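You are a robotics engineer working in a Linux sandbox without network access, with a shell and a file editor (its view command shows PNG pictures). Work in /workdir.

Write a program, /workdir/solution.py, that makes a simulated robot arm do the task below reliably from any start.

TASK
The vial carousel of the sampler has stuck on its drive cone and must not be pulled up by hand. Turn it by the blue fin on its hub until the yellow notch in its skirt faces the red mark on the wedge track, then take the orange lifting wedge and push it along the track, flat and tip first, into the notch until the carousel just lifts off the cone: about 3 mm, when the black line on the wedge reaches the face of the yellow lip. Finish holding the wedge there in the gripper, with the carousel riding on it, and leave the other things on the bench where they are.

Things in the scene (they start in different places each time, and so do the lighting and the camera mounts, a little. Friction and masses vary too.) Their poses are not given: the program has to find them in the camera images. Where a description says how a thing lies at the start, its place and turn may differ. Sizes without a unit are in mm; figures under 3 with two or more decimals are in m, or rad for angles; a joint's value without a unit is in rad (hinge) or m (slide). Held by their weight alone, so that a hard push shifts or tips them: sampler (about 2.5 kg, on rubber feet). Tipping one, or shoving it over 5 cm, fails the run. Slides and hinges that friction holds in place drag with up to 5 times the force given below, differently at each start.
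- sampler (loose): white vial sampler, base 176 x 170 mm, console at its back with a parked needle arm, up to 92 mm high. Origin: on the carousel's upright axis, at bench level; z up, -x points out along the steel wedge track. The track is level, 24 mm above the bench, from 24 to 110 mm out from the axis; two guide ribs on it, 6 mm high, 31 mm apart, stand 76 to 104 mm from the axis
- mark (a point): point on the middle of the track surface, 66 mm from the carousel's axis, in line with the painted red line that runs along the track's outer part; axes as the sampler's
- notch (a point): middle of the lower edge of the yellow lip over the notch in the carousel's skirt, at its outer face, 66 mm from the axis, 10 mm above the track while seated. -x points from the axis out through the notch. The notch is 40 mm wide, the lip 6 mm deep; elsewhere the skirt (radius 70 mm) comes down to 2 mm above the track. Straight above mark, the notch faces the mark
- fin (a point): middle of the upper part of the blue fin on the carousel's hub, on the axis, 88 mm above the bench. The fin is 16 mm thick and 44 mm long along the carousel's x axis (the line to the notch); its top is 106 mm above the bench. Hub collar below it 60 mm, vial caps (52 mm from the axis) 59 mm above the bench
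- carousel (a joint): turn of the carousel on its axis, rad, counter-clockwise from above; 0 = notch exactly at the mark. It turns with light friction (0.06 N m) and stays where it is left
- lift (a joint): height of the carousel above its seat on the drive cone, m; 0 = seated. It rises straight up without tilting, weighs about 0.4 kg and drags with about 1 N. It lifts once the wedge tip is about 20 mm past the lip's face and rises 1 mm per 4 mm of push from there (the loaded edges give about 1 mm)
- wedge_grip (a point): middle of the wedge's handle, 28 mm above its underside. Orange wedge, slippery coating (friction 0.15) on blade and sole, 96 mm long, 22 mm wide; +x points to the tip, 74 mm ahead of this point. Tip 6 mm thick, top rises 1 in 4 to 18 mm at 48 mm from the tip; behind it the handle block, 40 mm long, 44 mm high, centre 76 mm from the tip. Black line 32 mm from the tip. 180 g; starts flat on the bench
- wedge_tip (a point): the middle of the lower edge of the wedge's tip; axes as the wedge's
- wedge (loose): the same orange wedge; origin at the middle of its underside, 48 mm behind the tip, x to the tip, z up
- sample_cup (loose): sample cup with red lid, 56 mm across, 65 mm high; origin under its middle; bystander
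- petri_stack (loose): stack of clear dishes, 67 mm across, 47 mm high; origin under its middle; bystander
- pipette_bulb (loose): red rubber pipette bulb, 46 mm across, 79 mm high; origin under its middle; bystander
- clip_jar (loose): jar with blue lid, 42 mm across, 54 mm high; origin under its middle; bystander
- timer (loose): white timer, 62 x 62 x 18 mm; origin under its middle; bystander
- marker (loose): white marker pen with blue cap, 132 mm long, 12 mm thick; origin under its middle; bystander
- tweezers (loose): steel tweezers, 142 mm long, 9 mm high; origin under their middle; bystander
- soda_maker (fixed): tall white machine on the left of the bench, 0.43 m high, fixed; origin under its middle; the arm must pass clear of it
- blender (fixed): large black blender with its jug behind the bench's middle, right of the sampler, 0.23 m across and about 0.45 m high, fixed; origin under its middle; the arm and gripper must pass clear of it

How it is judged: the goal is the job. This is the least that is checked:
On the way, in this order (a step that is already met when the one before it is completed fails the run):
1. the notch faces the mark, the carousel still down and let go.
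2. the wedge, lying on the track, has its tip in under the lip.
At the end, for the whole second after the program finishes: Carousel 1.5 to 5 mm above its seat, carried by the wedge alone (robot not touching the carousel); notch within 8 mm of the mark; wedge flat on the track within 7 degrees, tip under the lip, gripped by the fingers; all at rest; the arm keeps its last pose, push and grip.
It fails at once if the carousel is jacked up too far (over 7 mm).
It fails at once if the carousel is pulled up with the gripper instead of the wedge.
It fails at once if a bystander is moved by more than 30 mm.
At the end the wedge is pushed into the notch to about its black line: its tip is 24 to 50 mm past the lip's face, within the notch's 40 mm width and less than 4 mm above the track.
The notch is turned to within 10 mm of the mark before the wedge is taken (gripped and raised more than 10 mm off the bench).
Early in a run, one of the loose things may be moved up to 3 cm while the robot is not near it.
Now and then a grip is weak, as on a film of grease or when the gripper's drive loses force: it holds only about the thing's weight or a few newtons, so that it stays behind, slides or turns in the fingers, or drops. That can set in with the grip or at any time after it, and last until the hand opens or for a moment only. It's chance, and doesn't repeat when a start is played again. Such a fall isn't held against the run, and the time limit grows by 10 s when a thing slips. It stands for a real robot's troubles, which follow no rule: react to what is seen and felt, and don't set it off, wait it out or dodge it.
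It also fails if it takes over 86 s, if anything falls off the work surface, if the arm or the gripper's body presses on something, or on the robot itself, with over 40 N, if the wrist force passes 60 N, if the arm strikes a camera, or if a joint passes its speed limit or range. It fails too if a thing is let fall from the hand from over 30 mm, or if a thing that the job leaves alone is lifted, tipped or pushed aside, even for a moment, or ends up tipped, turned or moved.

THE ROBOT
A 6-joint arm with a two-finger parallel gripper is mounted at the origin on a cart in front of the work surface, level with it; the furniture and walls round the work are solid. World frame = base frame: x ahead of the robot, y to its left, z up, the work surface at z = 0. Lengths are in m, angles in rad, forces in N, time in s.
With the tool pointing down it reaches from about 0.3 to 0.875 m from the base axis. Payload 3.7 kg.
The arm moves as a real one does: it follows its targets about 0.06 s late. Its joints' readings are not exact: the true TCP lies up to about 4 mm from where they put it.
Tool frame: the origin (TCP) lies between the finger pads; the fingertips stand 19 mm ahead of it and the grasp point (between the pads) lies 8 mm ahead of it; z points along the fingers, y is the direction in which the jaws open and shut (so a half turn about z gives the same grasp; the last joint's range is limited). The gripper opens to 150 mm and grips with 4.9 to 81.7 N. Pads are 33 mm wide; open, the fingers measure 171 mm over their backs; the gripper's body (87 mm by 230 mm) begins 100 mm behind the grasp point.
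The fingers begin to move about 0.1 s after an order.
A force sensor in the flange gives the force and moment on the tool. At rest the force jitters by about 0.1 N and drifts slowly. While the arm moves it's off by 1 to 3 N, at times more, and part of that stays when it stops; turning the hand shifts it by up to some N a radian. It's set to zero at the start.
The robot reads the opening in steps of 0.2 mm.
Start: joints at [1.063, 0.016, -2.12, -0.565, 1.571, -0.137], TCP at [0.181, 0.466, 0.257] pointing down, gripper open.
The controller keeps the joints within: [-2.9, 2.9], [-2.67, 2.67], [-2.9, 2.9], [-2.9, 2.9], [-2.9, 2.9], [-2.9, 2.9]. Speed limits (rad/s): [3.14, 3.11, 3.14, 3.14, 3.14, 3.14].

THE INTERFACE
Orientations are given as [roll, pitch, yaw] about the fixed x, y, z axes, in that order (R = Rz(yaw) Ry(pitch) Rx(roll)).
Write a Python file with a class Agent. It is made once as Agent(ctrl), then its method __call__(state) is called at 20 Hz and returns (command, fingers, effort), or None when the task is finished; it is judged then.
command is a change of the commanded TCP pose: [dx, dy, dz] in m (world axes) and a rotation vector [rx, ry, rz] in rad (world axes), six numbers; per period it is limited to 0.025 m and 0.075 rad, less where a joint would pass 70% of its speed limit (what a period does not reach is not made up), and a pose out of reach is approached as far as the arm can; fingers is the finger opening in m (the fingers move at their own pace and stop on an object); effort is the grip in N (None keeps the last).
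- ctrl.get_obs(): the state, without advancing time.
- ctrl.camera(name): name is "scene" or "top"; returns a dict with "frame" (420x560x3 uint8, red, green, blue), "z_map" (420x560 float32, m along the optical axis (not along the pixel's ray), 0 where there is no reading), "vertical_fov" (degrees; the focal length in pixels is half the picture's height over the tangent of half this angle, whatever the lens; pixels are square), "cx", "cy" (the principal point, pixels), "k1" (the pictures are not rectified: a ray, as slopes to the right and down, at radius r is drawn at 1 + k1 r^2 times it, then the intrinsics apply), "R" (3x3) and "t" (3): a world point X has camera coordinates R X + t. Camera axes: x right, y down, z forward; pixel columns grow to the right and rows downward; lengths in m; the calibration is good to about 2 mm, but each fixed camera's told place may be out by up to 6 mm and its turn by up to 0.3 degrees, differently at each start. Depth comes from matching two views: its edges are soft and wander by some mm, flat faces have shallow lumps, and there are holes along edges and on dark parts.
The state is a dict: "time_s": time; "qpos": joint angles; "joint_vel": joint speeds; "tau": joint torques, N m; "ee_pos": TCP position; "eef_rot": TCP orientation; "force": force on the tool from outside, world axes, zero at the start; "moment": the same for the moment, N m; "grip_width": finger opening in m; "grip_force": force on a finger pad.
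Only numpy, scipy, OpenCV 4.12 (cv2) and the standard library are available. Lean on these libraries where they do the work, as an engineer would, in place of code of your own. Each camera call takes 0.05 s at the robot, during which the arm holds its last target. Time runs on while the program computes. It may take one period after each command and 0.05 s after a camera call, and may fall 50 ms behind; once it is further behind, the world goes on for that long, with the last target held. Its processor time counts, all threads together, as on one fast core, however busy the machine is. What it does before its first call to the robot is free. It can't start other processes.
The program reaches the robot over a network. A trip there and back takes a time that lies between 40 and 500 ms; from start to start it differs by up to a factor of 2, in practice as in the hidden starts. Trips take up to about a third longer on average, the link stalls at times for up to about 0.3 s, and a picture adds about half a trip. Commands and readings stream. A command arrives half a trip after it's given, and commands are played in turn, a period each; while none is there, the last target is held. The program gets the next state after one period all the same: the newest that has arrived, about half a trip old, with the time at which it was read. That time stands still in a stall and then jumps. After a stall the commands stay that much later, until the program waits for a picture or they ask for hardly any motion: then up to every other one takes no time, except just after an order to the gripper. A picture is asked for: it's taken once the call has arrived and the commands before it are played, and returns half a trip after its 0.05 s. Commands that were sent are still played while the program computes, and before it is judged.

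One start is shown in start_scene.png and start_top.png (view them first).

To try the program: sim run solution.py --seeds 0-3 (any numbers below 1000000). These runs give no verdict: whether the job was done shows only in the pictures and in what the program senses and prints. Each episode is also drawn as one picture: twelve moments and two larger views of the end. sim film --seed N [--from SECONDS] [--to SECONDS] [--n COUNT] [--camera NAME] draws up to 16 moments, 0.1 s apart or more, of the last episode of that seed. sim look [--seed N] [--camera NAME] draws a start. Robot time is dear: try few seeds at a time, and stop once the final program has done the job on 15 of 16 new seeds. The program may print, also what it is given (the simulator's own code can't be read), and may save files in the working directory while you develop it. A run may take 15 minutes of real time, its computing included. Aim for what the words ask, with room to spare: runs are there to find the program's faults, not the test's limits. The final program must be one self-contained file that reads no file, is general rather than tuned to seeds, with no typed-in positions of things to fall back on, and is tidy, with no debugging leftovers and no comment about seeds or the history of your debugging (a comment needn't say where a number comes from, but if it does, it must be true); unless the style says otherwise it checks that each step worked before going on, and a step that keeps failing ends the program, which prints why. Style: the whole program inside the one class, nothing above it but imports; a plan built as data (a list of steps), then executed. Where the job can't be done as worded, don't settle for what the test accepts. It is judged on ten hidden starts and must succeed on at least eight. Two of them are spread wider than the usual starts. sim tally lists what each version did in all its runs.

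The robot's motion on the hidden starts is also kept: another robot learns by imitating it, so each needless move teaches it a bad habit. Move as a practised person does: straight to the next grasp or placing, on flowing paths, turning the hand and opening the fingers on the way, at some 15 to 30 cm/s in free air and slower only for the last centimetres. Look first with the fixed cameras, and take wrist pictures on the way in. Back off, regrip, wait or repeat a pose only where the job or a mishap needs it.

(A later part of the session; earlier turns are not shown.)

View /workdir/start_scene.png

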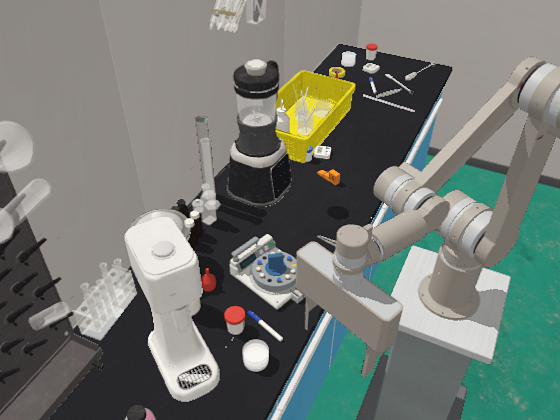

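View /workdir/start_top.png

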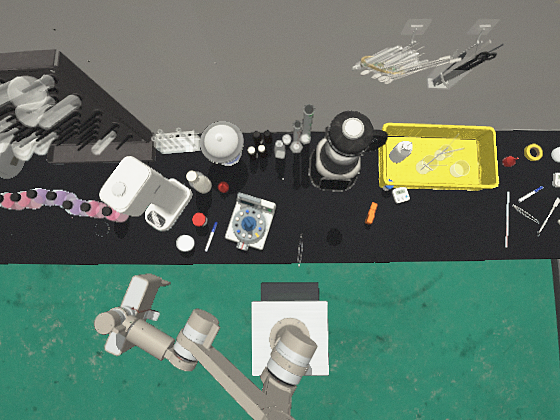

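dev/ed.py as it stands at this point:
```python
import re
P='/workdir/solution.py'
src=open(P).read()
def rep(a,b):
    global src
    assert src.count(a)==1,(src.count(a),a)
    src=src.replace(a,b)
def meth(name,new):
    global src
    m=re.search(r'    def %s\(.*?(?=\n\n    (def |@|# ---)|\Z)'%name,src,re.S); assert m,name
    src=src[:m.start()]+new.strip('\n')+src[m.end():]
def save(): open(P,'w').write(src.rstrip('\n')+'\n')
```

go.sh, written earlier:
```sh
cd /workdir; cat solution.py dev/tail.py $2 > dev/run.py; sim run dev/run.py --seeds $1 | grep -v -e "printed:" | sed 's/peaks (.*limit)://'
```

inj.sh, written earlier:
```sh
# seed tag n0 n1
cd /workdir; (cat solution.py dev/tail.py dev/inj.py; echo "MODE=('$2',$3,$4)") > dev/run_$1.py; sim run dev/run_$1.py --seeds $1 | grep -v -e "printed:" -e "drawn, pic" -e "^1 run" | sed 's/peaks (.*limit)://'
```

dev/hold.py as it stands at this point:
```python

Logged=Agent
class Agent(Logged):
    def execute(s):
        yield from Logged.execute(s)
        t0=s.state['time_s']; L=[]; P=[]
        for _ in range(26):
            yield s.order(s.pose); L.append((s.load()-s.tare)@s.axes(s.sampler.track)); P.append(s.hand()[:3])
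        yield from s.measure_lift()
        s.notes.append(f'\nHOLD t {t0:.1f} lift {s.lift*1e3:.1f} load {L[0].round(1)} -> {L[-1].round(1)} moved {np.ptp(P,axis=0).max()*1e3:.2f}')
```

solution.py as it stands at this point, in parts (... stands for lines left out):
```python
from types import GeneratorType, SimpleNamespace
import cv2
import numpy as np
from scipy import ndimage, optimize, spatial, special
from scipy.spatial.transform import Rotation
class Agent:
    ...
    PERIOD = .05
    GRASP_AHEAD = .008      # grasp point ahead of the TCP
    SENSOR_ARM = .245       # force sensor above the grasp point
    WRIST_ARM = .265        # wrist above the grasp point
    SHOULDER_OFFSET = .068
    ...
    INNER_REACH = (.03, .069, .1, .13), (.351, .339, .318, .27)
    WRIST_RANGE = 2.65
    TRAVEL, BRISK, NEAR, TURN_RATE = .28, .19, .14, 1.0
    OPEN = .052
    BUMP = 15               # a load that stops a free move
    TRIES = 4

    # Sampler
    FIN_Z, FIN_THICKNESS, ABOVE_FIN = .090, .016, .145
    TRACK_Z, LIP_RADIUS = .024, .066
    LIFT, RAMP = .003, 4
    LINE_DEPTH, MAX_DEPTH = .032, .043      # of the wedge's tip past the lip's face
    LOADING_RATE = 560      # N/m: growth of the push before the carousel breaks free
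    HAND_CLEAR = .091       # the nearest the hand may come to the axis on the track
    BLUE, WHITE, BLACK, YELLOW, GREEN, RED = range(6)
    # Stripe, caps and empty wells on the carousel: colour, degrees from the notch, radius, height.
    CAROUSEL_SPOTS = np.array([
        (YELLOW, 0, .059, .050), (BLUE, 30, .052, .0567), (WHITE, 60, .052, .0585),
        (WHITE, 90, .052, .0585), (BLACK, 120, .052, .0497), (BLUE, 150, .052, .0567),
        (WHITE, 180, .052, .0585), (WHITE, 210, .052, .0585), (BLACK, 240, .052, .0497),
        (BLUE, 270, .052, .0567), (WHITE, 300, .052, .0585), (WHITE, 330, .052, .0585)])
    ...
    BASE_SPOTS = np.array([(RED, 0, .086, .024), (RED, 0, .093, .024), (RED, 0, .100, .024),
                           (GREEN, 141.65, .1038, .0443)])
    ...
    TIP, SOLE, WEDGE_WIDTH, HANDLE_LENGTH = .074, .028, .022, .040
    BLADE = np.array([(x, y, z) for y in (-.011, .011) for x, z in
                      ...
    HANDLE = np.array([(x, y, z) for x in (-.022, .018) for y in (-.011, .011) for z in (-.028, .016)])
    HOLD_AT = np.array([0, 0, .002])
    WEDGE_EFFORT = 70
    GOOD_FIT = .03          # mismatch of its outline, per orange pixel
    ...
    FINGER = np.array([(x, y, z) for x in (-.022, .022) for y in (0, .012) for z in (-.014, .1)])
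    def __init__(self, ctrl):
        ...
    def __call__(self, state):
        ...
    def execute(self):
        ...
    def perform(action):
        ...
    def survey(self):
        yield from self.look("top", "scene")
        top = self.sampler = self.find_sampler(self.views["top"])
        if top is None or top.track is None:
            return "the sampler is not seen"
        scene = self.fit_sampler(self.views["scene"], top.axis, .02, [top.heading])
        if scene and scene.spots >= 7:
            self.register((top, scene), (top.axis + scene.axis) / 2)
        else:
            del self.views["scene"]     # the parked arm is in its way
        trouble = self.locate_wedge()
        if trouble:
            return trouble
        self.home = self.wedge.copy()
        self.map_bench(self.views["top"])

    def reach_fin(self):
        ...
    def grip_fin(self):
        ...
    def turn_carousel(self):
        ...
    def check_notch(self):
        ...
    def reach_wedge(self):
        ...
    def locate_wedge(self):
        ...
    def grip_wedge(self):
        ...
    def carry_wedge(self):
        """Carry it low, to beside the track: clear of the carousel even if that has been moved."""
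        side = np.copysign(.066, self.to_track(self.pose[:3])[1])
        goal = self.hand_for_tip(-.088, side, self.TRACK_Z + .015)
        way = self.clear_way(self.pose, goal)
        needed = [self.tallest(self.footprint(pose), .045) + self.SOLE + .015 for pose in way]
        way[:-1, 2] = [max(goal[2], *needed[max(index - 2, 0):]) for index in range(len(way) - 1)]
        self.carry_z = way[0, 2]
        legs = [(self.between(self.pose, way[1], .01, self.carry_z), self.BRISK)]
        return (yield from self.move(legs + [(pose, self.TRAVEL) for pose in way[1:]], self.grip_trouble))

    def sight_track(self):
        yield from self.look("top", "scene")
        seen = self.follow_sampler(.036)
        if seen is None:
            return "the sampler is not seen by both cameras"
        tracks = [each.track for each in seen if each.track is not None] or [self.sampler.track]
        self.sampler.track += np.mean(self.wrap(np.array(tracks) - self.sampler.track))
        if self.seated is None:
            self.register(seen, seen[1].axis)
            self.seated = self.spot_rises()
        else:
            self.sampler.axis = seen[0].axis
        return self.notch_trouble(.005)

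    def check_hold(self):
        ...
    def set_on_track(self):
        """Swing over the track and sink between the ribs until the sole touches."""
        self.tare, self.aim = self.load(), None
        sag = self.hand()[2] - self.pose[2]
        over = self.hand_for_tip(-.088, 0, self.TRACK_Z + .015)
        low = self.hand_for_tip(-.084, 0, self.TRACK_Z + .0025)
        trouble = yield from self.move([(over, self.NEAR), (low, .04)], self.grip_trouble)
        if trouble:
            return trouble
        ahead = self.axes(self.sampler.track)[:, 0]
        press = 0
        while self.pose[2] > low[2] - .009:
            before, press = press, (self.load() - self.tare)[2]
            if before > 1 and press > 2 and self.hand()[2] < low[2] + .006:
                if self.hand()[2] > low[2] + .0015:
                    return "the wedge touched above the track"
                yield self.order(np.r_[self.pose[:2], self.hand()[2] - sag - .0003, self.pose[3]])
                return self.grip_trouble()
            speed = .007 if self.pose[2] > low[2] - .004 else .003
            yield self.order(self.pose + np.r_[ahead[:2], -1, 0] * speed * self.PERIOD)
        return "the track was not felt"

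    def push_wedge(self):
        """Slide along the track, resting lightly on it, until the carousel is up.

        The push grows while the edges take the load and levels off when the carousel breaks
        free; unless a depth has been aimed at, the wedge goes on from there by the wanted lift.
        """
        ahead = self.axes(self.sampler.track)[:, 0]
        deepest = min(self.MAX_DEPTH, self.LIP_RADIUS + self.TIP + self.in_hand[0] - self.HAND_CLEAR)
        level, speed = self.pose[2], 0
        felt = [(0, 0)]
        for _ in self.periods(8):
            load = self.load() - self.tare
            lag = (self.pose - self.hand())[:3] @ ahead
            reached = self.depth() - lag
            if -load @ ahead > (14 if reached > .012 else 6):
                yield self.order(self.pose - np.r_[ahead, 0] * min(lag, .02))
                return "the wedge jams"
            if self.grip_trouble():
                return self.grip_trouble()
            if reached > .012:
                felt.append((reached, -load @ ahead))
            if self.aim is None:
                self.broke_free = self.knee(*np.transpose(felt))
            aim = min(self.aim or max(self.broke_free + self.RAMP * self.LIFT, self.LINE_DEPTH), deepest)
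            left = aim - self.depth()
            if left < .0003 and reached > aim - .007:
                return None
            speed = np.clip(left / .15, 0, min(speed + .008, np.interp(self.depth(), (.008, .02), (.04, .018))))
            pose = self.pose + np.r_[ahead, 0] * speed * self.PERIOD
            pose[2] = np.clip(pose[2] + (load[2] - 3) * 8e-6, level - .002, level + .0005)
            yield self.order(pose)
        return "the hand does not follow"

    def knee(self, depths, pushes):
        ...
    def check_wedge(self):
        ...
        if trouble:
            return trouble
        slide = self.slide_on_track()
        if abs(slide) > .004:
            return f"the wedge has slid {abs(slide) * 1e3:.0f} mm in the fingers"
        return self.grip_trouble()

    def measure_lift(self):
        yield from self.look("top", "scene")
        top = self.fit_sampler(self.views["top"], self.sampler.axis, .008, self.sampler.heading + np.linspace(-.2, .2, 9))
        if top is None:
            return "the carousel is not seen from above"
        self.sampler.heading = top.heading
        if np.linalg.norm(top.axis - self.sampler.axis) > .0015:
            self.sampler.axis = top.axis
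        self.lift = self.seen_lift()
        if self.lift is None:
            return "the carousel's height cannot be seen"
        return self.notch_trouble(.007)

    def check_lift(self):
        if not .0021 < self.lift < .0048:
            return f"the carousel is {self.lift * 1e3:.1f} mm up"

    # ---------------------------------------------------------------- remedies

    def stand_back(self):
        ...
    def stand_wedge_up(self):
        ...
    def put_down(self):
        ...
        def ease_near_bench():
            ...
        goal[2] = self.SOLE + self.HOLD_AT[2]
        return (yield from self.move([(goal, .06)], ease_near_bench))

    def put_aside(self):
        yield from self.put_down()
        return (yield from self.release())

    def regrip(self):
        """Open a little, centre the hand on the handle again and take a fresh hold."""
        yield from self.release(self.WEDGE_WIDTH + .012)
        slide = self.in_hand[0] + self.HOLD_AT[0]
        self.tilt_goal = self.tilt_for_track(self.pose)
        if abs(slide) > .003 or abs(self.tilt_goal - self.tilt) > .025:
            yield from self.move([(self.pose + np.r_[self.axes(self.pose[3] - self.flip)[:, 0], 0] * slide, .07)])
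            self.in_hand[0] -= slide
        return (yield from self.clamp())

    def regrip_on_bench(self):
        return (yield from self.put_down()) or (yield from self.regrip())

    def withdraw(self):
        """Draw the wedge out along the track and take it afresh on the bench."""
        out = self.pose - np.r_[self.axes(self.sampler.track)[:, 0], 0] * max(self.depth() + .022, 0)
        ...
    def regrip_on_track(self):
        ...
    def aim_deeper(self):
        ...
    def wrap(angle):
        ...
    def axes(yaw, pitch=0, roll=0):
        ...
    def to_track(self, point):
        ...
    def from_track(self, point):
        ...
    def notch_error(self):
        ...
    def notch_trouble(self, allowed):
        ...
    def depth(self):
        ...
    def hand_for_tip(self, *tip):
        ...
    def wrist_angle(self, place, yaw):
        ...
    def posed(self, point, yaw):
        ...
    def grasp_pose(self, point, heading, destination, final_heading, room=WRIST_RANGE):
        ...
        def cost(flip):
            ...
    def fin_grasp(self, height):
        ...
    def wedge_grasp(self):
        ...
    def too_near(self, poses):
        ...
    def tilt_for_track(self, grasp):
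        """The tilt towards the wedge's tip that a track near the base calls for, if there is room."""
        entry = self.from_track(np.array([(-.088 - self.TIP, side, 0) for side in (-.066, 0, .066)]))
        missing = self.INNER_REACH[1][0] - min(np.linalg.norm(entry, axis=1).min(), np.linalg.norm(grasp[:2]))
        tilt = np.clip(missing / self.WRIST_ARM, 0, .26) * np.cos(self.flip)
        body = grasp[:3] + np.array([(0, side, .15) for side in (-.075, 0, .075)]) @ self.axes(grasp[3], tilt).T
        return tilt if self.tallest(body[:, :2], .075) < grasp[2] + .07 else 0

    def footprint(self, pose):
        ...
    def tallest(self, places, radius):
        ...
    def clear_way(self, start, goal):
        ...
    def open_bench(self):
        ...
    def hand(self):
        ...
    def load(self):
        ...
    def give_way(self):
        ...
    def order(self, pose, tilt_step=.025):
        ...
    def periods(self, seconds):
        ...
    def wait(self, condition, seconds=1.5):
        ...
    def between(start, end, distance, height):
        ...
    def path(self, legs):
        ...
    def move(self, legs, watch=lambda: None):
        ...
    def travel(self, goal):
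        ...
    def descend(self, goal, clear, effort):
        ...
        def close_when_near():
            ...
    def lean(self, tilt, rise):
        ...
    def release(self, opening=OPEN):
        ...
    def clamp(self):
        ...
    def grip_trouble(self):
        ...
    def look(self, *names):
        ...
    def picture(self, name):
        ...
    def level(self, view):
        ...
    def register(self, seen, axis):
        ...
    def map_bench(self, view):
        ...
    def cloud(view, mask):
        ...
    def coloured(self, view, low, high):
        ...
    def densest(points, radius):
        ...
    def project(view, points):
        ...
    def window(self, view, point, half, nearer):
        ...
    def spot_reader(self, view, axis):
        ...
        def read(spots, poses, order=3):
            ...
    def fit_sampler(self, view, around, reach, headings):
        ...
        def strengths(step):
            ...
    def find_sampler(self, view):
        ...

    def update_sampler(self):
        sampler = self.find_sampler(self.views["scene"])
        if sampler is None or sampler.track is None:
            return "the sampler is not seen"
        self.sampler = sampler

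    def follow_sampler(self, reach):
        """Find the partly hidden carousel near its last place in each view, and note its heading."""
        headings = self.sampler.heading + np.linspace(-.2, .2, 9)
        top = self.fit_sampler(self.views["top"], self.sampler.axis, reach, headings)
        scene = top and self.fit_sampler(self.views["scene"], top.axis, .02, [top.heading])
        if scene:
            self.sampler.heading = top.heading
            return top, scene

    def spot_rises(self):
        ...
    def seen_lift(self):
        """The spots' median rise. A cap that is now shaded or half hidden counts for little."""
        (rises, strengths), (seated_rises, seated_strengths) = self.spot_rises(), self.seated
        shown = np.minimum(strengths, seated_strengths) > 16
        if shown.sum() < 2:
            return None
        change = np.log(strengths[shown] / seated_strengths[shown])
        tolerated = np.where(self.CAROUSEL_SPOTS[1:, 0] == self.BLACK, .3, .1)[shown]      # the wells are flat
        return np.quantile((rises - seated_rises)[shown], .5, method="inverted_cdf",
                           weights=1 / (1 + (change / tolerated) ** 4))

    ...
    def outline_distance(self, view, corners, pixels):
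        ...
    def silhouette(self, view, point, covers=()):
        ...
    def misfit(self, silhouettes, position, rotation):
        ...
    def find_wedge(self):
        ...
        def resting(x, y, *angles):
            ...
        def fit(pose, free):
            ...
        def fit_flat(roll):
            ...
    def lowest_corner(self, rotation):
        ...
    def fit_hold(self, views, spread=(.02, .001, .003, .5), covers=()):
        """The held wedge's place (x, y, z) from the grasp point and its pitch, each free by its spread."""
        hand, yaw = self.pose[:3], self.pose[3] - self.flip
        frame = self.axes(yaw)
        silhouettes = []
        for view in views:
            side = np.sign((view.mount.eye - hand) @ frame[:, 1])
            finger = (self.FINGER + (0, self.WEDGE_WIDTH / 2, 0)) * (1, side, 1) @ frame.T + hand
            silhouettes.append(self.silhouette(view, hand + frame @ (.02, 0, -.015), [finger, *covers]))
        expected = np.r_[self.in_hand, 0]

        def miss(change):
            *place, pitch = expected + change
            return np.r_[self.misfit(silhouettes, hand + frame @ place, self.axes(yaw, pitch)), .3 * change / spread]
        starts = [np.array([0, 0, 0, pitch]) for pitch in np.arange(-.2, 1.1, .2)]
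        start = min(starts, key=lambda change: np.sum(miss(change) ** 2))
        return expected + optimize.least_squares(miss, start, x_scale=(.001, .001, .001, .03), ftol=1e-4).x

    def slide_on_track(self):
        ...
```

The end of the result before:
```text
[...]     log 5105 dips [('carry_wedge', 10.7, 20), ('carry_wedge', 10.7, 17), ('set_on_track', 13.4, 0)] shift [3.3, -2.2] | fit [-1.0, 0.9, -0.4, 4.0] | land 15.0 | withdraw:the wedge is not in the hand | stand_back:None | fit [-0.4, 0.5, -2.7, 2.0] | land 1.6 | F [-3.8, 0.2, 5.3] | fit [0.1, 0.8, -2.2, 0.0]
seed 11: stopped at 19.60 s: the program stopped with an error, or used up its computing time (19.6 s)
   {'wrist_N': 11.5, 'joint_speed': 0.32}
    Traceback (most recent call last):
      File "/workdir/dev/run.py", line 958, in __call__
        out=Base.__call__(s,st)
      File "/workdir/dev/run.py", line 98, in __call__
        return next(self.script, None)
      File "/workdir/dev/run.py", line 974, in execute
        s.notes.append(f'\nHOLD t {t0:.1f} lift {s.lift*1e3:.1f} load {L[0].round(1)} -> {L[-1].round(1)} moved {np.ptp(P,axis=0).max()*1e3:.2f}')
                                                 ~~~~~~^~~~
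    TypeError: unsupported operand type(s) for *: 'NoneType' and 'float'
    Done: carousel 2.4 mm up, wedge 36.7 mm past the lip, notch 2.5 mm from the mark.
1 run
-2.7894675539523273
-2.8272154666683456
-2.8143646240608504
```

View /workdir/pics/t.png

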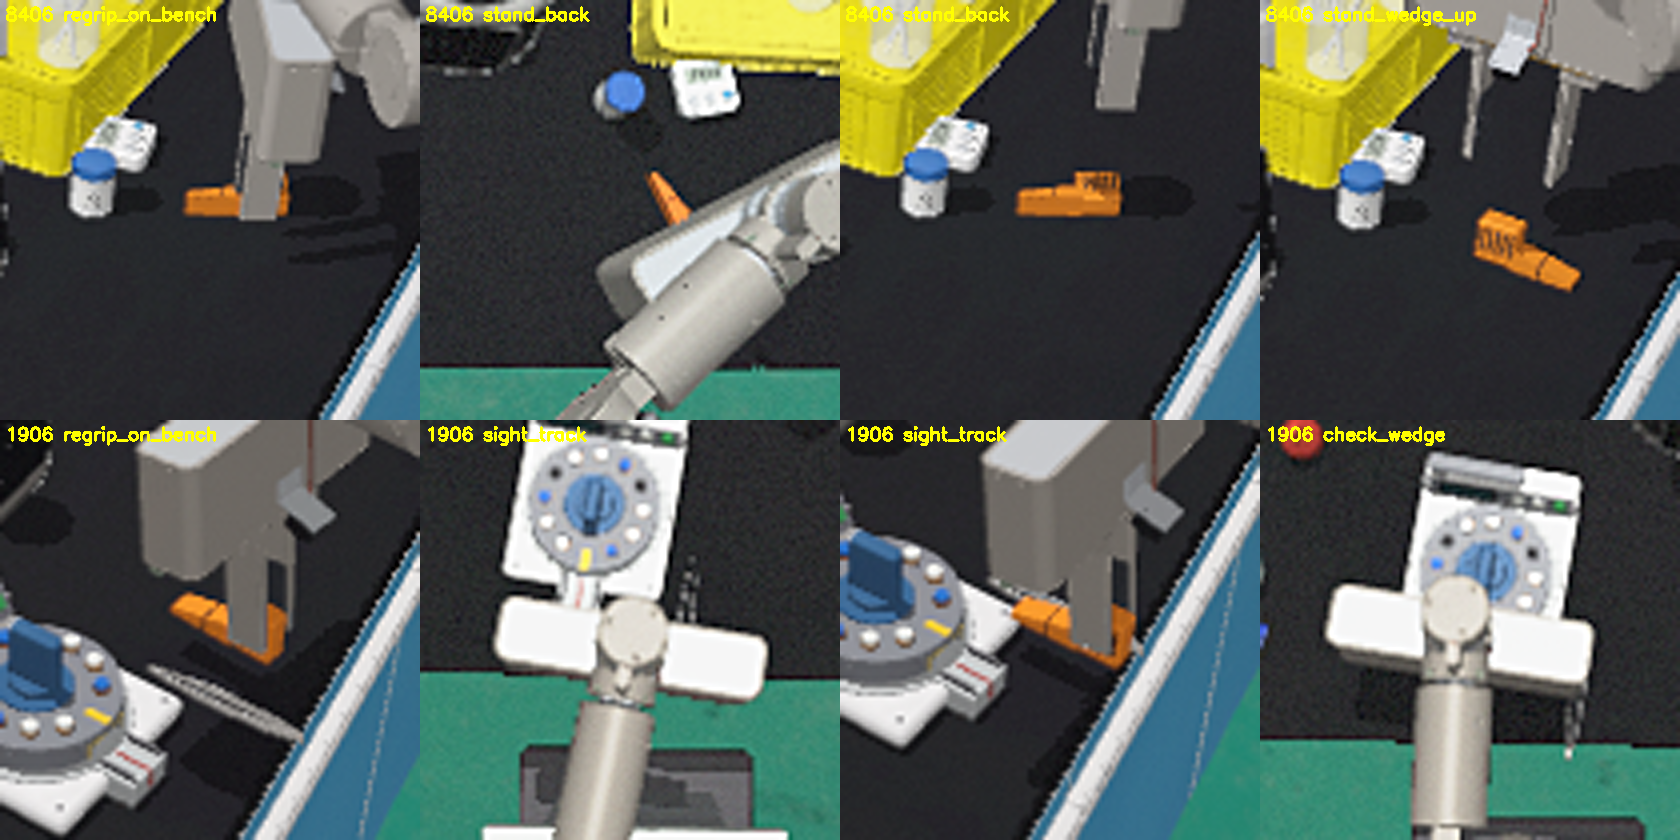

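```bash
cd /workdir/dev; cat > e12.py <<'E'
import ed
from ed import rep,meth
rep('''            pose[2] = np.clip(pose[2] + (load[2] - 3) * 8e-6, level - .002, level + .0005)''',
'''            pose[2] = np.clip(pose[2] + (load[2] - np.clip(load[2], 3, 8)) * 8e-6, level - .002, level + .0015)''')
meth("measure_lift",'''
    def measure_lift(self):
        """See how high the carousel is; if the gripper hides its caps, go by what was felt."""
        yield from self.look("top", "scene")
        top = self.follow_sampler("top", self.sampler, .008)
        if top and top.spots >= 6:
            self.sampler.heading = top.heading
            if np.linalg.norm(top.axis - self.sampler.axis) > .0015:
                self.sampler.axis = top.axis
        self.lift = self.seen_lift()
        if self.lift is None:
            self.lift = max(self.depth() + self.slide_on_track() - max(self.broke_free, .02), 0) / self.RAMP
        return self.notch_trouble(.007)
''')
meth("follow_sampler",'''
    def follow_sampler(self, camera, near, reach):
        """Find the partly hidden carousel again, near a pose it was seen in."""
        return self.fit_sampler(self.views[camera], near.axis, reach, near.heading + np.linspace(-.2, .2, 9))
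''')
rep('''        seen = self.follow_sampler(.036)
        if seen is None:
''','''        top = self.follow_sampler("top", self.sampler, .036)
        scene = top and self.follow_sampler("scene", top, .02)
        if scene is None:
''')
rep("for each in seen if each.track","for each in (top, scene) if each.track")
rep("self.register(seen, seen[1].axis)","self.register((top, scene), scene.axis)")
rep("self.sampler.axis = seen[0].axis","self.sampler.axis = top.axis")
rep('self.fit_sampler(self.views["scene"], top.axis, .02, [top.heading])','self.follow_sampler("scene", top, .02)')
rep("if shown.sum() < 2:","if shown.sum() < 3:")
rep('''        entry = self.from_track(np.array([(-.088 - self.TIP, side, 0) for side in (-.066, 0, .066)]))
        missing = self.INNER_REACH[1][0] - min(np.linalg.norm(entry, axis=1).min(), np.linalg.norm(grasp[:2]))
''','''        ahead, side, height = self.STANDBY
        poses = np.array([grasp, self.hand_for_tip(ahead, 0, self.TRACK_Z),
                          self.hand_for_tip(ahead, side, height), self.hand_for_tip(ahead, -side, height)])
        missing = np.max(np.interp(poses[:, 2], *self.INNER_REACH) - np.hypot(*poses[:, :2].T)) + .003
''')
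rep('''        side = np.copysign(.066, self.to_track(self.pose[:3])[1])
        goal = self.hand_for_tip(-.088, side, self.TRACK_Z + .015)
''','''        ahead, side, height = self.STANDBY
        goal = self.hand_for_tip(ahead, np.copysign(side, self.to_track(self.pose[:3])[1]), height)
''')
rep("self.hand_for_tip(-.088, 0, self.TRACK_Z + .015)","self.hand_for_tip(self.STANDBY[0], 0, self.STANDBY[2])")
rep("    LIFT, RAMP =","    STANDBY = -.088, .066, .039     # where the wedge's tip is held for the last look, beside the track\n    LIFT, RAMP =")
meth("regrip",'''
    def regrip(self):
        """Open a little, centre the hand on the handle again and take a fresh hold."""
        yield from self.release(self.WEDGE_WIDTH + .012)
        slide = self.in_hand[0] if abs(self.in_hand[0]) > .003 else 0
        self.in_hand[0] -= slide
        self.tilt_goal = self.tilt_for_track(self.pose)
        if slide or abs(self.tilt_goal - self.tilt) > .025:
            yield from self.move([(self.pose + np.r_[self.axes(self.pose[3] - self.flip)[:, 0], 0] * slide, .07)])
        return (yield from self.clamp())
''')
rep('''            finger = (self.FINGER + (0, self.WEDGE_WIDTH / 2, 0)) * (1, side, 1) @ frame.T + hand
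''','''            finger = (self.FINGER + (0, self.WEDGE_WIDTH / 2, 0)) * (1, side, 1)
            finger = finger @ self.axes(yaw, self.tilt * np.cos(self.flip)).T + hand
''')
ed.save()
E
python3 e12.py; for s in 1009 45; do bash go.sh $s dev/hold.py; done; bash go.sh 11 "dev/hold.py dev/big.py"; bash inj.sh 11 carry_wedge 7 17;  bash inj.sh 14 push_wedge 30 42
```

```text
seed 1009: ran (19.81 s)
   {'wrist_N': 14.63, 'joint_speed': 0.32}
    Done: carousel 2.7 mm up, wedge 37.5 mm past the lip, notch 0.6 mm from the mark.
    log 1906 dips [('carry_wedge', 9.8, 28), ('carry_wedge', 9.9, 21)] shift [1.5, -0.3] | fit [3.8, 0.7, 0.0, 3.4] | land 1.0 | F [-4.5, 0.1, 10.1] | fit [2.4, 0.7, -2.0, -0.0] | 
    HOLD t 16.6 lift 2.9 load [-4.7  0.1 10.1] -> [-4.6  0.  10.1] moved 0.03
1 run
seed 45: ran (18.66 s, 0.05 s of it while the program computed)
   {'wrist_N': 13.66, 'joint_speed': 0.32}
    Done: carousel 2.9 mm up, wedge 36.5 mm past the lip, notch 1.0 mm from the mark.
    log 6624 dips [] shift [2.3, -1.4] | fit [0.1, 2.2, 1.9, 1.8] | land -0.7 | F [-5.3, 0.1, 10.3] | fit [-0.4, 2.0, -1.8, 0.0] | 
    HOLD t 15.4 lift 3.0 load [-5.3 -0.  10. ] -> [-5.2 -0.  10.2] moved 0.03
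1 run
seed 11: ran (20.97 s)
   {'wrist_N': 13.38, 'joint_speed': 0.32}
    Done: carousel 2.8 mm up, wedge 37.1 mm past the lip, notch 1.3 mm from the mark.
    log 8406 dips [] shift [0.9, 0.0] | fit [-2.3, -1.1, -2.8, 0.1] | land -0.8 | F [-4.8, 0.3, 9.7] | fit [-2.6, -0.8, -2.2, 0.0] | fit [-2.6, -0.8, -2.2, 0.0] | fit [-2.6, -0.8, -2.2, 0.0] | 
    HOLD t 17.7 lift 2.8 load [-4.7  0.4  9.4] -> [-4.7  0.4  9.5] moved 0.04
1 run
seed 11: ran (40.33 s, 0.07 s of it while the program computed)
   {'wrist_N': 12.12, 'joint_speed': 0.48}
    10.6 s, carry wedge: the wedge is not square between the fingers
    15.2 s, locate wedge: the wedge lies on its side
    Done: carousel 3.1 mm up, wedge 36.7 mm past the lip, notch 1.2 mm from the mark.
    log 8406 dips [('carry_wedge', 10.3, 0)] shift [0.9, 0.0] | fit [-6.0, -1.6, 11.9, 0.3] | regrip_on_bench:the wedge is not square between the fingers | stand_back:None | stand_wedge_up:None | fit [-0.4, 1.7, -0.1, 1.1] | land -0.4 | F [-3.6, 0.2, 9.2] | fit [-0.5, 1.7, -2.0, -0.0]
seed 14: ran (18.96 s)
   {'wrist_N': 12.91, 'joint_speed': 0.32}
    14.9 s, push wedge: the wedge is not square between the fingers
    Done: carousel 2.8 mm up, wedge 34.7 mm past the lip, notch 0.6 mm from the mark.
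    log 7832 dips [('regrip_on_track', 14.9, 0)] shift [4.0, -2.0] | fit [1.8, 1.8, -1.0, 1.3] | land -0.8 | F [-0.0, 0.2, 3.4] | fit [-2.1, 1.7, -1.9, 0.0] | regrip_on_track:None | F [-4.4, 0.2, 7.8] | fit [-1.9, 1.7, -1.9, 0.0]
```

```bash
cd /workdir; sed -n '/def too_near/,/def picture/p' solution.py; for m in $(grep -oP '(?<=    def )\w+' solution.py) $(grep -oP '\b[A-Z][A-Z_]{2,}\b' solution.py | sort -u); do [ $(grep -ow $m solution.py | wc -l) -lt 2 ] && echo "once: $m"; done; md5sum solution.py; sim run solution.py --seeds 2000-2015 | grep -v -e "printed:" | sed 's/peaks (.*limit)://'
```

```text
    def too_near(self, poses):
        """The outward shift that hand poses need for the elbow to stay within its range."""
        yaw = poses[..., 3]
        wrist = poses[..., :2] + self.WRIST_ARM * np.sin(self.tilt_goal) * np.stack([np.cos(yaw), np.sin(yaw)], -1)
        radius = np.linalg.norm(wrist, axis=-1, keepdims=True)
        return wrist * np.maximum(np.interp(poses[..., 2:3], *self.INNER_REACH) / radius - 1, 0)

    def tilt_for_track(self, grasp):
        """The tilt towards the wedge's tip that a track near the base calls for, if there is room."""
        ahead, side, height = self.STANDBY
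        poses = np.array([grasp, self.hand_for_tip(ahead, 0, self.TRACK_Z),
                          self.hand_for_tip(ahead, side, height), self.hand_for_tip(ahead, -side, height)])
        missing = np.max(np.interp(poses[:, 2], *self.INNER_REACH) - np.hypot(*poses[:, :2].T)) + .003
        tilt = np.clip(missing / self.WRIST_ARM, 0, .26) * np.cos(self.flip)
        body = grasp[:3] + np.array([(0, side, .15) for side in (-.075, 0, .075)]) @ self.axes(grasp[3], tilt).T
        return tilt if self.tallest(body[:, :2], .075) < grasp[2] + .07 else 0

    def footprint(self, pose):
        """Points of the bench under the held wedge, for a hand pose."""
        return pose[:2] + np.outer((-.015, .01, .035, .06), self.axes(pose[3] - self.flip)[:2, 0])

    def tallest(self, places, radius):
        """The height of the tallest obstacle within a radius of any of the places."""
        distance = spatial.KDTree(places).query(self.obstacles[:, :2], distance_upper_bound=radius)[0]
        return self.obstacles[distance < radius, 2].max(initial=0)

    def clear_way(self, start, goal):
        """Poses from start to goal, bowed towards the base if the gripper's body needs the room."""
        tall = spatial.KDTree(self.obstacles[self.obstacles[:, 2] > min(start[2], goal[2]) + .085, :2])
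        shares = np.linspace(0, 1, 25)[:, None]
        for bow in np.arange(0, .25, .04):
            way = start + shares * (goal - start)
            way[:, :2] *= 1 - bow * np.sin(np.pi * shares)
            across = np.c_[-np.sin(way[:, 3]), np.cos(way[:, 3])]
            room = np.min([tall.query(way[:, :2] + reach * across)[0] for reach in (-.075, 0, .075)], axis=0)
            if room.min() > min(.1, room[0], room[-1]) - .003 or np.hypot(*way[12, :2]) < .36:
                break
        return way

    def open_bench(self):
        """A bare spot with room to lean the hand sideways, away from the sampler, and that direction."""
        spots = self.bare_bench.data[::15]
        for spot in spots[np.argsort(np.linalg.norm(spots - self.home[:2], axis=1))][:150]:
            outward = spot / np.linalg.norm(spot)
            sideways = np.array([-outward[1], outward[0]])
            away = .8 * sideways * np.sign(sideways @ (spot - self.sampler.axis)) + .6 * outward
            sole = spot + np.outer((-.06, -.03, .03, .06), (-away[1], away[0]))
            if (np.linalg.norm(spot - self.sampler.axis) > .27 and .42 < np.linalg.norm(spot) < .6
                    and self.bare_bench.query(sole)[0].max() < .006
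                    and self.tallest(spot + np.outer((.05, .15, .25, .35), away), .13) < .025):
                return spot, away
        return None, None

    # ---------------------------------------------------------------- moving and feeling

    def hand(self):
        yaw = self.state["eef_rot"][2]
        return np.r_[self.state["ee_pos"] - self.GRASP_AHEAD * self.axes(yaw, self.tilt)[:, 2], yaw]

    def load(self):
        """The force on the fingers. Its level part comes from the moment, which drifts far less."""
        moment, up = self.state["moment"], self.axes(self.pose[3], self.tilt)[:, 2]
        return np.array([-moment[1], moment[0], 0]) / self.SENSOR_ARM + self.state["force"][2] * up

    def give_way(self):
        """One period's step away from the load on the fin, never above where it was gripped."""
        load = self.load() - self.tare - (0, 0, 2)
        step = (load - np.clip(load, -1, 1)) * (1.5e-5, 1.5e-5, 8e-6)
        step[2] = min(step[2], self.FIN_Z - self.pose[2])
        return step

    def order(self, pose, tilt_step=.025):
        """The command that takes the hand to a pose and a step on towards its tilt goal."""
        before = self.axes(self.pose[3], self.tilt)
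        self.tilt += np.clip(self.tilt_goal - self.tilt, -tilt_step, tilt_step)
        self.stride, self.pose = pose - self.pose, pose.copy()
        after = self.axes(self.pose[3], self.tilt)
        shift = self.stride[:3] + self.GRASP_AHEAD * (after - before)[:, 2]
        return np.r_[shift, Rotation.from_matrix(after @ before.T).as_rotvec()], self.fingers, self.effort

    def periods(self, seconds):
        return range(round(seconds / self.PERIOD))

    def wait(self, condition, seconds=1.5):
        for _ in self.periods(seconds):
            if condition():
                return True
            yield self.order(self.pose)
        return False

    @staticmethod
    def between(start, end, distance, height):
        """The pose at a height, a level distance on from start towards end (half way at most)."""
        pose = start + (end - start) * min(distance / max(np.linalg.norm((end - start)[:2]), 1e-6), .5)
        pose[2] = height
        return pose

    def path(self, legs):
        """One pose a period along legs of (pose, speed), with soft ends and rounded corners."""
        corners = np.array([self.pose] + [pose for pose, _ in legs])
        changes = np.diff(corners, axis=0)
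        seconds = np.maximum(np.linalg.norm(changes[:, :3], axis=1) / [speed for _, speed in legs],
                             abs(changes[:, 3]) / self.TURN_RATE)
        arrivals = np.r_[0, np.cumsum(seconds / self.PERIOD + 1e-6)]
        ticks = np.arange(-3, np.ceil(arrivals[-1]) + 5)
        poses = np.column_stack([np.interp(ticks, arrivals, column) for column in corners.T])
        poses[:, :2] += self.too_near(poses)
        blend = np.hanning(11)[1:-1]
        return ndimage.convolve1d(poses, blend / blend.sum(), axis=0, mode="nearest")

    def move(self, legs, watch=lambda: None):
        """Follow the legs; stop dead on a bump, and brake softly if the watch reports trouble."""
        tare = self.load()
        for pose in self.path(legs):
            if np.linalg.norm(self.load() - tare) > self.BUMP:
                return "the hand met something"
            trouble = watch()
            if trouble:
                for stride in np.linspace(self.stride, 0, 6)[1:-1]:
                    yield self.order(self.pose + stride)
                return trouble
            yield self.order(pose)

    def travel(self, goal):
        """Take the empty hand to a goal, above the fin's height for the first half of the way."""
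        start = np.r_[self.pose[:2], max(self.pose[2], self.ABOVE_FIN - .01), self.pose[3]]
        way, self.tilt_goal = self.clear_way(start, goal), 0
        heights = start[2], max((start[2] + goal[2]) / 2, self.ABOVE_FIN - .01), goal[2]
        way[:, 2] = np.interp(np.linspace(0, 2, len(way)), (0, 1, 2), heights)
        return (yield from self.move([(start, self.BRISK)] + [(pose, self.TRAVEL) for pose in way[1:]]))

    def descend(self, goal, clear, effort):
        """Come down on a grasp, lined up with it from the clear height on, and start closing."""
        def close_when_near():
            if self.pose[2] < goal[2] + .004:
                self.fingers, self.effort = 0, effort
        return (yield from self.move([(np.r_[goal[:2], clear, goal[3]], self.BRISK), (goal, self.NEAR)], close_when_near))

    def lean(self, tilt, rise):
        """Swing the hand to a tilt while it rises or sinks."""
        change, shares = tilt - self.tilt_goal, np.hanning(50)
        for share in shares / shares.sum():
            self.tilt_goal += share * change
            yield self.order(self.pose + (0, 0, share * rise, 0), tilt_step=.06)

    def release(self, opening=OPEN):
        self.fingers = opening
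        enough = min(self.state["grip_width"] + .002, opening - .002)
        if not (yield from self.wait(lambda: self.state["grip_width"] > enough)):
            return "the fingers do not open"

    def clamp(self):
        self.fingers, self.effort = 0, self.WEDGE_EFFORT
        yield from self.wait(lambda: self.firm_at == self.state["time_s"] or self.state["grip_width"] < .01)
        return self.grip_trouble()

    def grip_trouble(self):
        if abs(self.state["grip_width"] - self.WEDGE_WIDTH) > .002:
            return "the wedge is not square between the fingers"
        if self.state["time_s"] > self.firm_at + .3:
            return "the grip has lost its force"

    # ---------------------------------------------------------------- cameras

    def look(self, *names):
        self.views = {name: self.picture(name) for name in names}
        yield self.order(self.pose)
        if np.linalg.norm((self.hand() - self.pose)[:3]) > .004 and abs(self.state["joint_vel"]).max() < .02:
            self.pose = self.posed(self.hand()[:3], self.hand()[3])     # the arm could not get there

    def picture(self, name):
once: __init__
once: __call__
once: BFGS
once: MORPH_CLOSE
once: TCP
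da998ba2b66cf86f0fc35b3cbe72a81b  solution.py
seed 2000: ran (19.74 s)
   {'wrist_N': 16.5, 'joint_speed': 0.32}
    Done: carousel 2.7 mm up, wedge 35.8 mm past the lip, notch 0.7 mm from the mark.
seed 2001: ran (18.93 s, 0.05 s of it while the program computed)
   {'wrist_N': 12.58, 'joint_speed': 0.32}
    Done: carousel 3.0 mm up, wedge 36.5 mm past the lip, notch 0.9 mm from the mark.
seed 2002: ran (18.79 s)
   {'wrist_N': 12.67, 'joint_speed': 0.4}
    Done: carousel 2.9 mm up, wedge 36.6 mm past the lip, notch 0.5 mm from the mark.
seed 2003: ran (21.99 s)
   {'wrist_N': 13.4, 'joint_speed': 0.32}
    11.7 s, check hold: the wedge has slipped in the fingers: 1 mm along, 1 mm down, 7 degrees
    Done: carousel 2.7 mm up, wedge 36.0 mm past the lip, notch 0.7 mm from the mark.
seed 2004: ran (18.18 s, 0.06 s of it while the program computed)
   {'wrist_N': 12.8, 'joint_speed': 0.32}
    Done: carousel 3.3 mm up, wedge 33.7 mm past the lip, notch 0.6 mm from the mark.
seed 2005: ran (17.42 s, 0.05 s of it while the program computed)
   {'wrist_N': 16.56, 'joint_speed': 0.32}
    Done: carousel 2.9 mm up, wedge 36.6 mm past the lip, notch 1.0 mm from the mark.
seed 2006: ran (17.57 s)
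   {'wrist_N': 14.94, 'joint_speed': 0.4}
    Done: carousel 2.4 mm up, wedge 34.4 mm past the lip, notch 1.5 mm from the mark.
seed 2007: ran (18.02 s, 0.05 s of it while the program computed)
   {'wrist_N': 15.16, 'joint_speed': 0.32}
    Done: carousel 3.0 mm up, wedge 37.6 mm past the lip, notch 1.4 mm from the mark.
seed 2008: ran (17.46 s)
   {'wrist_N': 13.26, 'joint_speed': 0.32}
    Done: carousel 3.0 mm up, wedge 36.4 mm past the lip, notch 0.8 mm from the mark.
seed 2009: ran (23.8 s)
   {'wrist_N': 17.78, 'joint_speed': 0.43}
    12.0 s, check hold: the track is too near the base for this grip
    Done: carousel 2.8 mm up, wedge 37.9 mm past the lip, notch 0.4 mm from the mark.
seed 2010: ran (17.69 s)
   {'wrist_N': 16.76, 'joint_speed': 0.32}
    Done: carousel 2.7 mm up, wedge 37.9 mm past the lip, notch 0.7 mm from the mark.
seed 2011: ran (17.25 s)
   {'wrist_N': 12.52, 'joint_speed': 0.32}
    Done: carousel 2.8 mm up, wedge 35.6 mm past the lip, notch 1.4 mm from the mark.
seed 2012: ran (18.29 s)
   {'wrist_N': 15.61, 'joint_speed': 0.33}
    Done: carousel 2.9 mm up, wedge 36.9 mm past the lip, notch 1.4 mm from the mark.
seed 2013: ran (19.57 s)
   {'wrist_N': 13.89, 'joint_speed': 0.32}
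    Done: carousel 3.1 mm up, wedge 35.3 mm past the lip, notch 1.5 mm from the mark.
seed 2014: ran (21.02 s)
   {'wrist_N': 13.39, 'joint_speed': 0.32}
    10.4 s, carry wedge: the grip has lost its force
    Done: carousel 2.6 mm up, wedge 35.9 mm past the lip, notch 0.2 mm from the mark.
seed 2015: ran (17.3 s, 0.05 s of it while the program computed)
   {'wrist_N': 13.28, 'joint_speed': 0.32}
    Done: carousel 3.0 mm up, wedge 35.6 mm past the lip, notch 0.7 mm from the mark.
seed 2000 drawn, picture: /workdir/pics/film_125_2000.png
seed 2001 drawn, picture: /workdir/pics/film_125_2001.png
seed 2002 drawn, picture: /workdir/pics/film_125_2002.png
seed 2003 drawn, picture: /workdir/pics/film_125_2003.png
seed 2004 drawn, picture: /workdir/pics/film_125_2004.png
seed 2005 drawn, picture: /workdir/pics/film_125_2005.png
seed 2006 drawn, picture: /workdir/pics/film_125_2006.png
seed 2007 drawn, picture: /workdir/pics/film_125_2007.png
seed 2008 drawn, picture: /workdir/pics/film_125_2008.png
seed 2009 drawn, picture: /workdir/pics/film_125_2009.png
seed 2010 drawn, picture: /workdir/pics/film_125_2010.png
seed 2011 drawn, picture: /workdir/pics/film_125_2011.png
seed 2012 drawn, picture: /workdir/pics/film_125_2012.png
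seed 2013 drawn, picture: /workdir/pics/film_125_2013.png
seed 2014 drawn, picture: /workdir/pics/film_125_2014.png
seed 2015 drawn, picture: /workdir/pics/film_125_2015.png
16 run
```

View /workdir/pics/film_125_2009.png

```bash
cd /workdir; sim tally | tail -8 | cut -c1-220; md5sum solution.py; grep -nE "open\(|pickle|seed|\.mm|self\.fit =" solution.py; head -14 solution.py; wc -l solution.py
```

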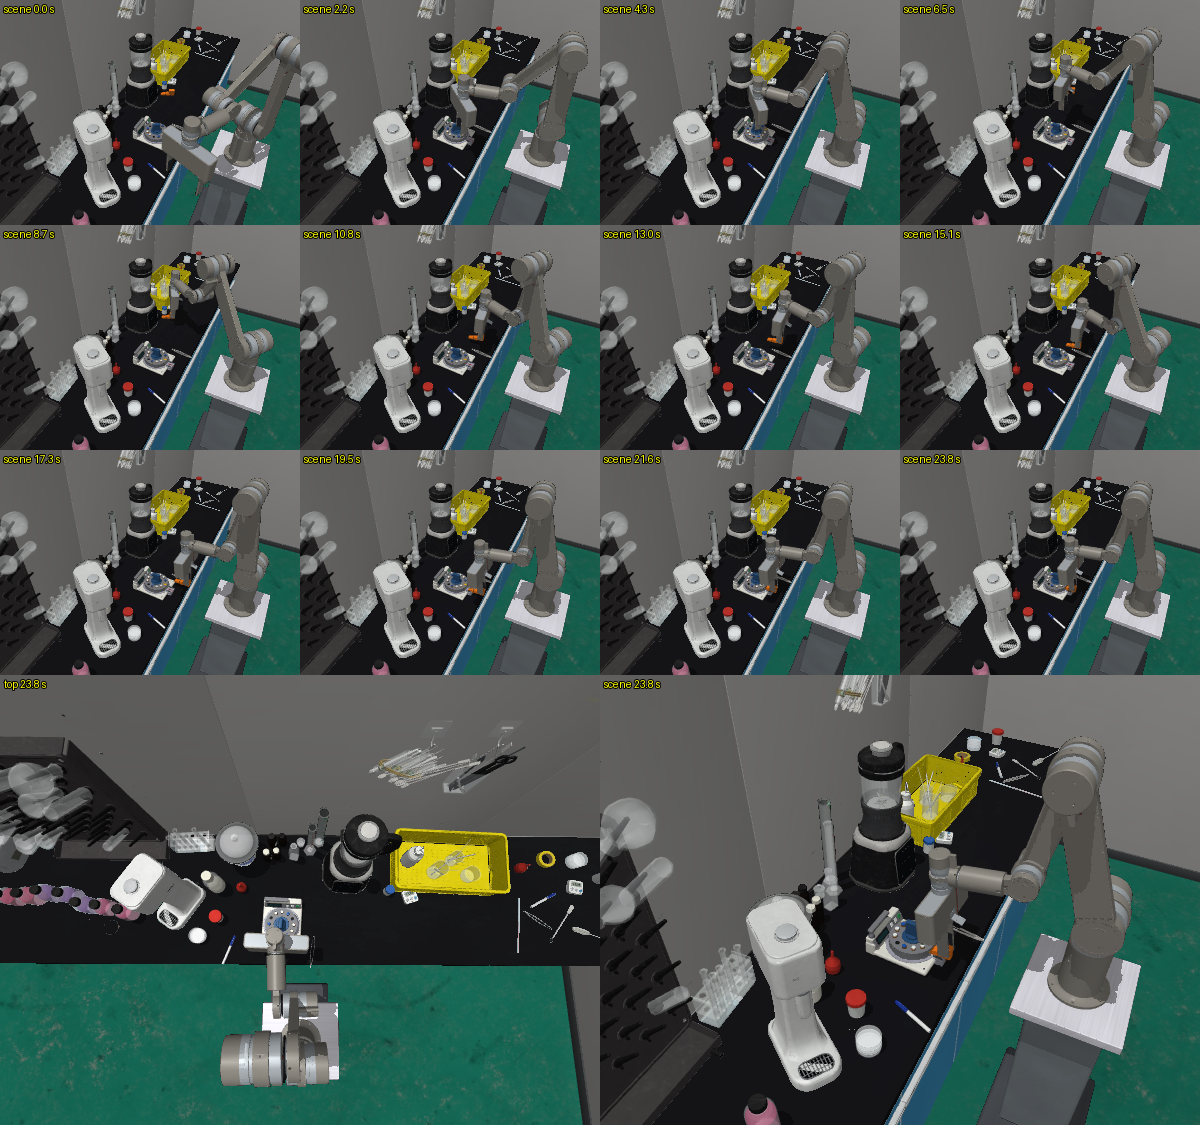

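```text
version 24, dev/run.py: 3 runs, on seeds 7,22,1009; peak wrist force 22 N, highest fall 0 mm, largest shift of a thing to be left alone 0 mm
version 25, dev/run_6.py: 1 runs, on seeds 6; peak wrist force 12 N, highest fall 24 mm, largest shift of a thing to be left alone 0 mm
version 26, dev/run.py: 1 runs, on seeds 11; peak wrist force 12 N, highest fall 0 mm, largest shift of a thing to be left alone 0 mm
version 27, dev/run.py: 2 runs, on seeds 45,1009; peak wrist force 15 N, highest fall 0 mm, largest shift of a thing to be left alone 0 mm
version 28, dev/run.py: 1 runs, on seeds 11; peak wrist force 13 N, highest fall 0 mm, largest shift of a thing to be left alone 0 mm
version 29, dev/run_11.py: 1 runs, on seeds 11; peak wrist force 12 N, highest fall 9 mm, largest shift of a thing to be left alone 0 mm
version 30, dev/run_14.py: 1 runs, on seeds 14; peak wrist force 13 N, highest fall 0 mm, largest shift of a thing to be left alone 0 mm
version 31, solution.py as it stands: 16 runs, on seeds 2000-2015; peak wrist force 18 N, highest fall 0 mm, largest shift of a thing to be left alone 0 mm
da998ba2b66cf86f0fc35b3cbe72a81b  solution.py
from types import GeneratorType, SimpleNamespace

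import cv2
import numpy as np
from scipy import ndimage, optimize, spatial, special
from scipy.spatial.transform import Rotation


class Agent:
    """Turns the carousel's notch to the mark, then jacks the carousel up with the wedge.

    A hand pose is (x, y, z, yaw) of the grasp point; the hand points down unless it has to be
    tilted about the jaws' axis. Each action of the plan returns None when it has worked, or else
    a sentence that says what went wrong. Those that take time yield one command a period.
935 solution.py
```

```bash
cd /workdir; sim tally | sed 's/largest shift of a thing to be left alone/shift/' | cut -c1-260
```

```text
versions 1-19: 63 runs
version 20, dev/run_14.py: 1 runs, on seeds 14; peak wrist force 11 N, highest fall 0 mm, shift 0 mm
version 21, dev/run.py: 12 runs, on seeds 40-51; peak wrist force 23 N, highest fall 0 mm, shift 0 mm
version 22, solution.py: 16 runs, on seeds 1000-1015; peak wrist force 28 N, highest fall 2 mm, shift 0 mm
version 23, dev/run.py: 7 runs, on seeds 1000-1001,1008-1010,1013-1014; peak wrist force 13 N, highest fall 1 mm, shift 0 mm
version 24, dev/run.py: 3 runs, on seeds 7,22,1009; peak wrist force 22 N, highest fall 0 mm, shift 0 mm
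version 25, dev/run_6.py: 1 runs, on seeds 6; peak wrist force 12 N, highest fall 24 mm, shift 0 mm
version 26, dev/run.py: 1 runs, on seeds 11; peak wrist force 12 N, highest fall 0 mm, shift 0 mm
version 27, dev/run.py: 2 runs, on seeds 45,1009; peak wrist force 15 N, highest fall 0 mm, shift 0 mm
version 28, dev/run.py: 1 runs, on seeds 11; peak wrist force 13 N, highest fall 0 mm, shift 0 mm
version 29, dev/run_11.py: 1 runs, on seeds 11; peak wrist force 12 N, highest fall 9 mm, shift 0 mm
version 30, dev/run_14.py: 1 runs, on seeds 14; peak wrist force 13 N, highest fall 0 mm, shift 0 mm
version 31, solution.py as it stands: 16 runs, on seeds 2000-2015; peak wrist force 18 N, highest fall 0 mm, shift 0 mm
```

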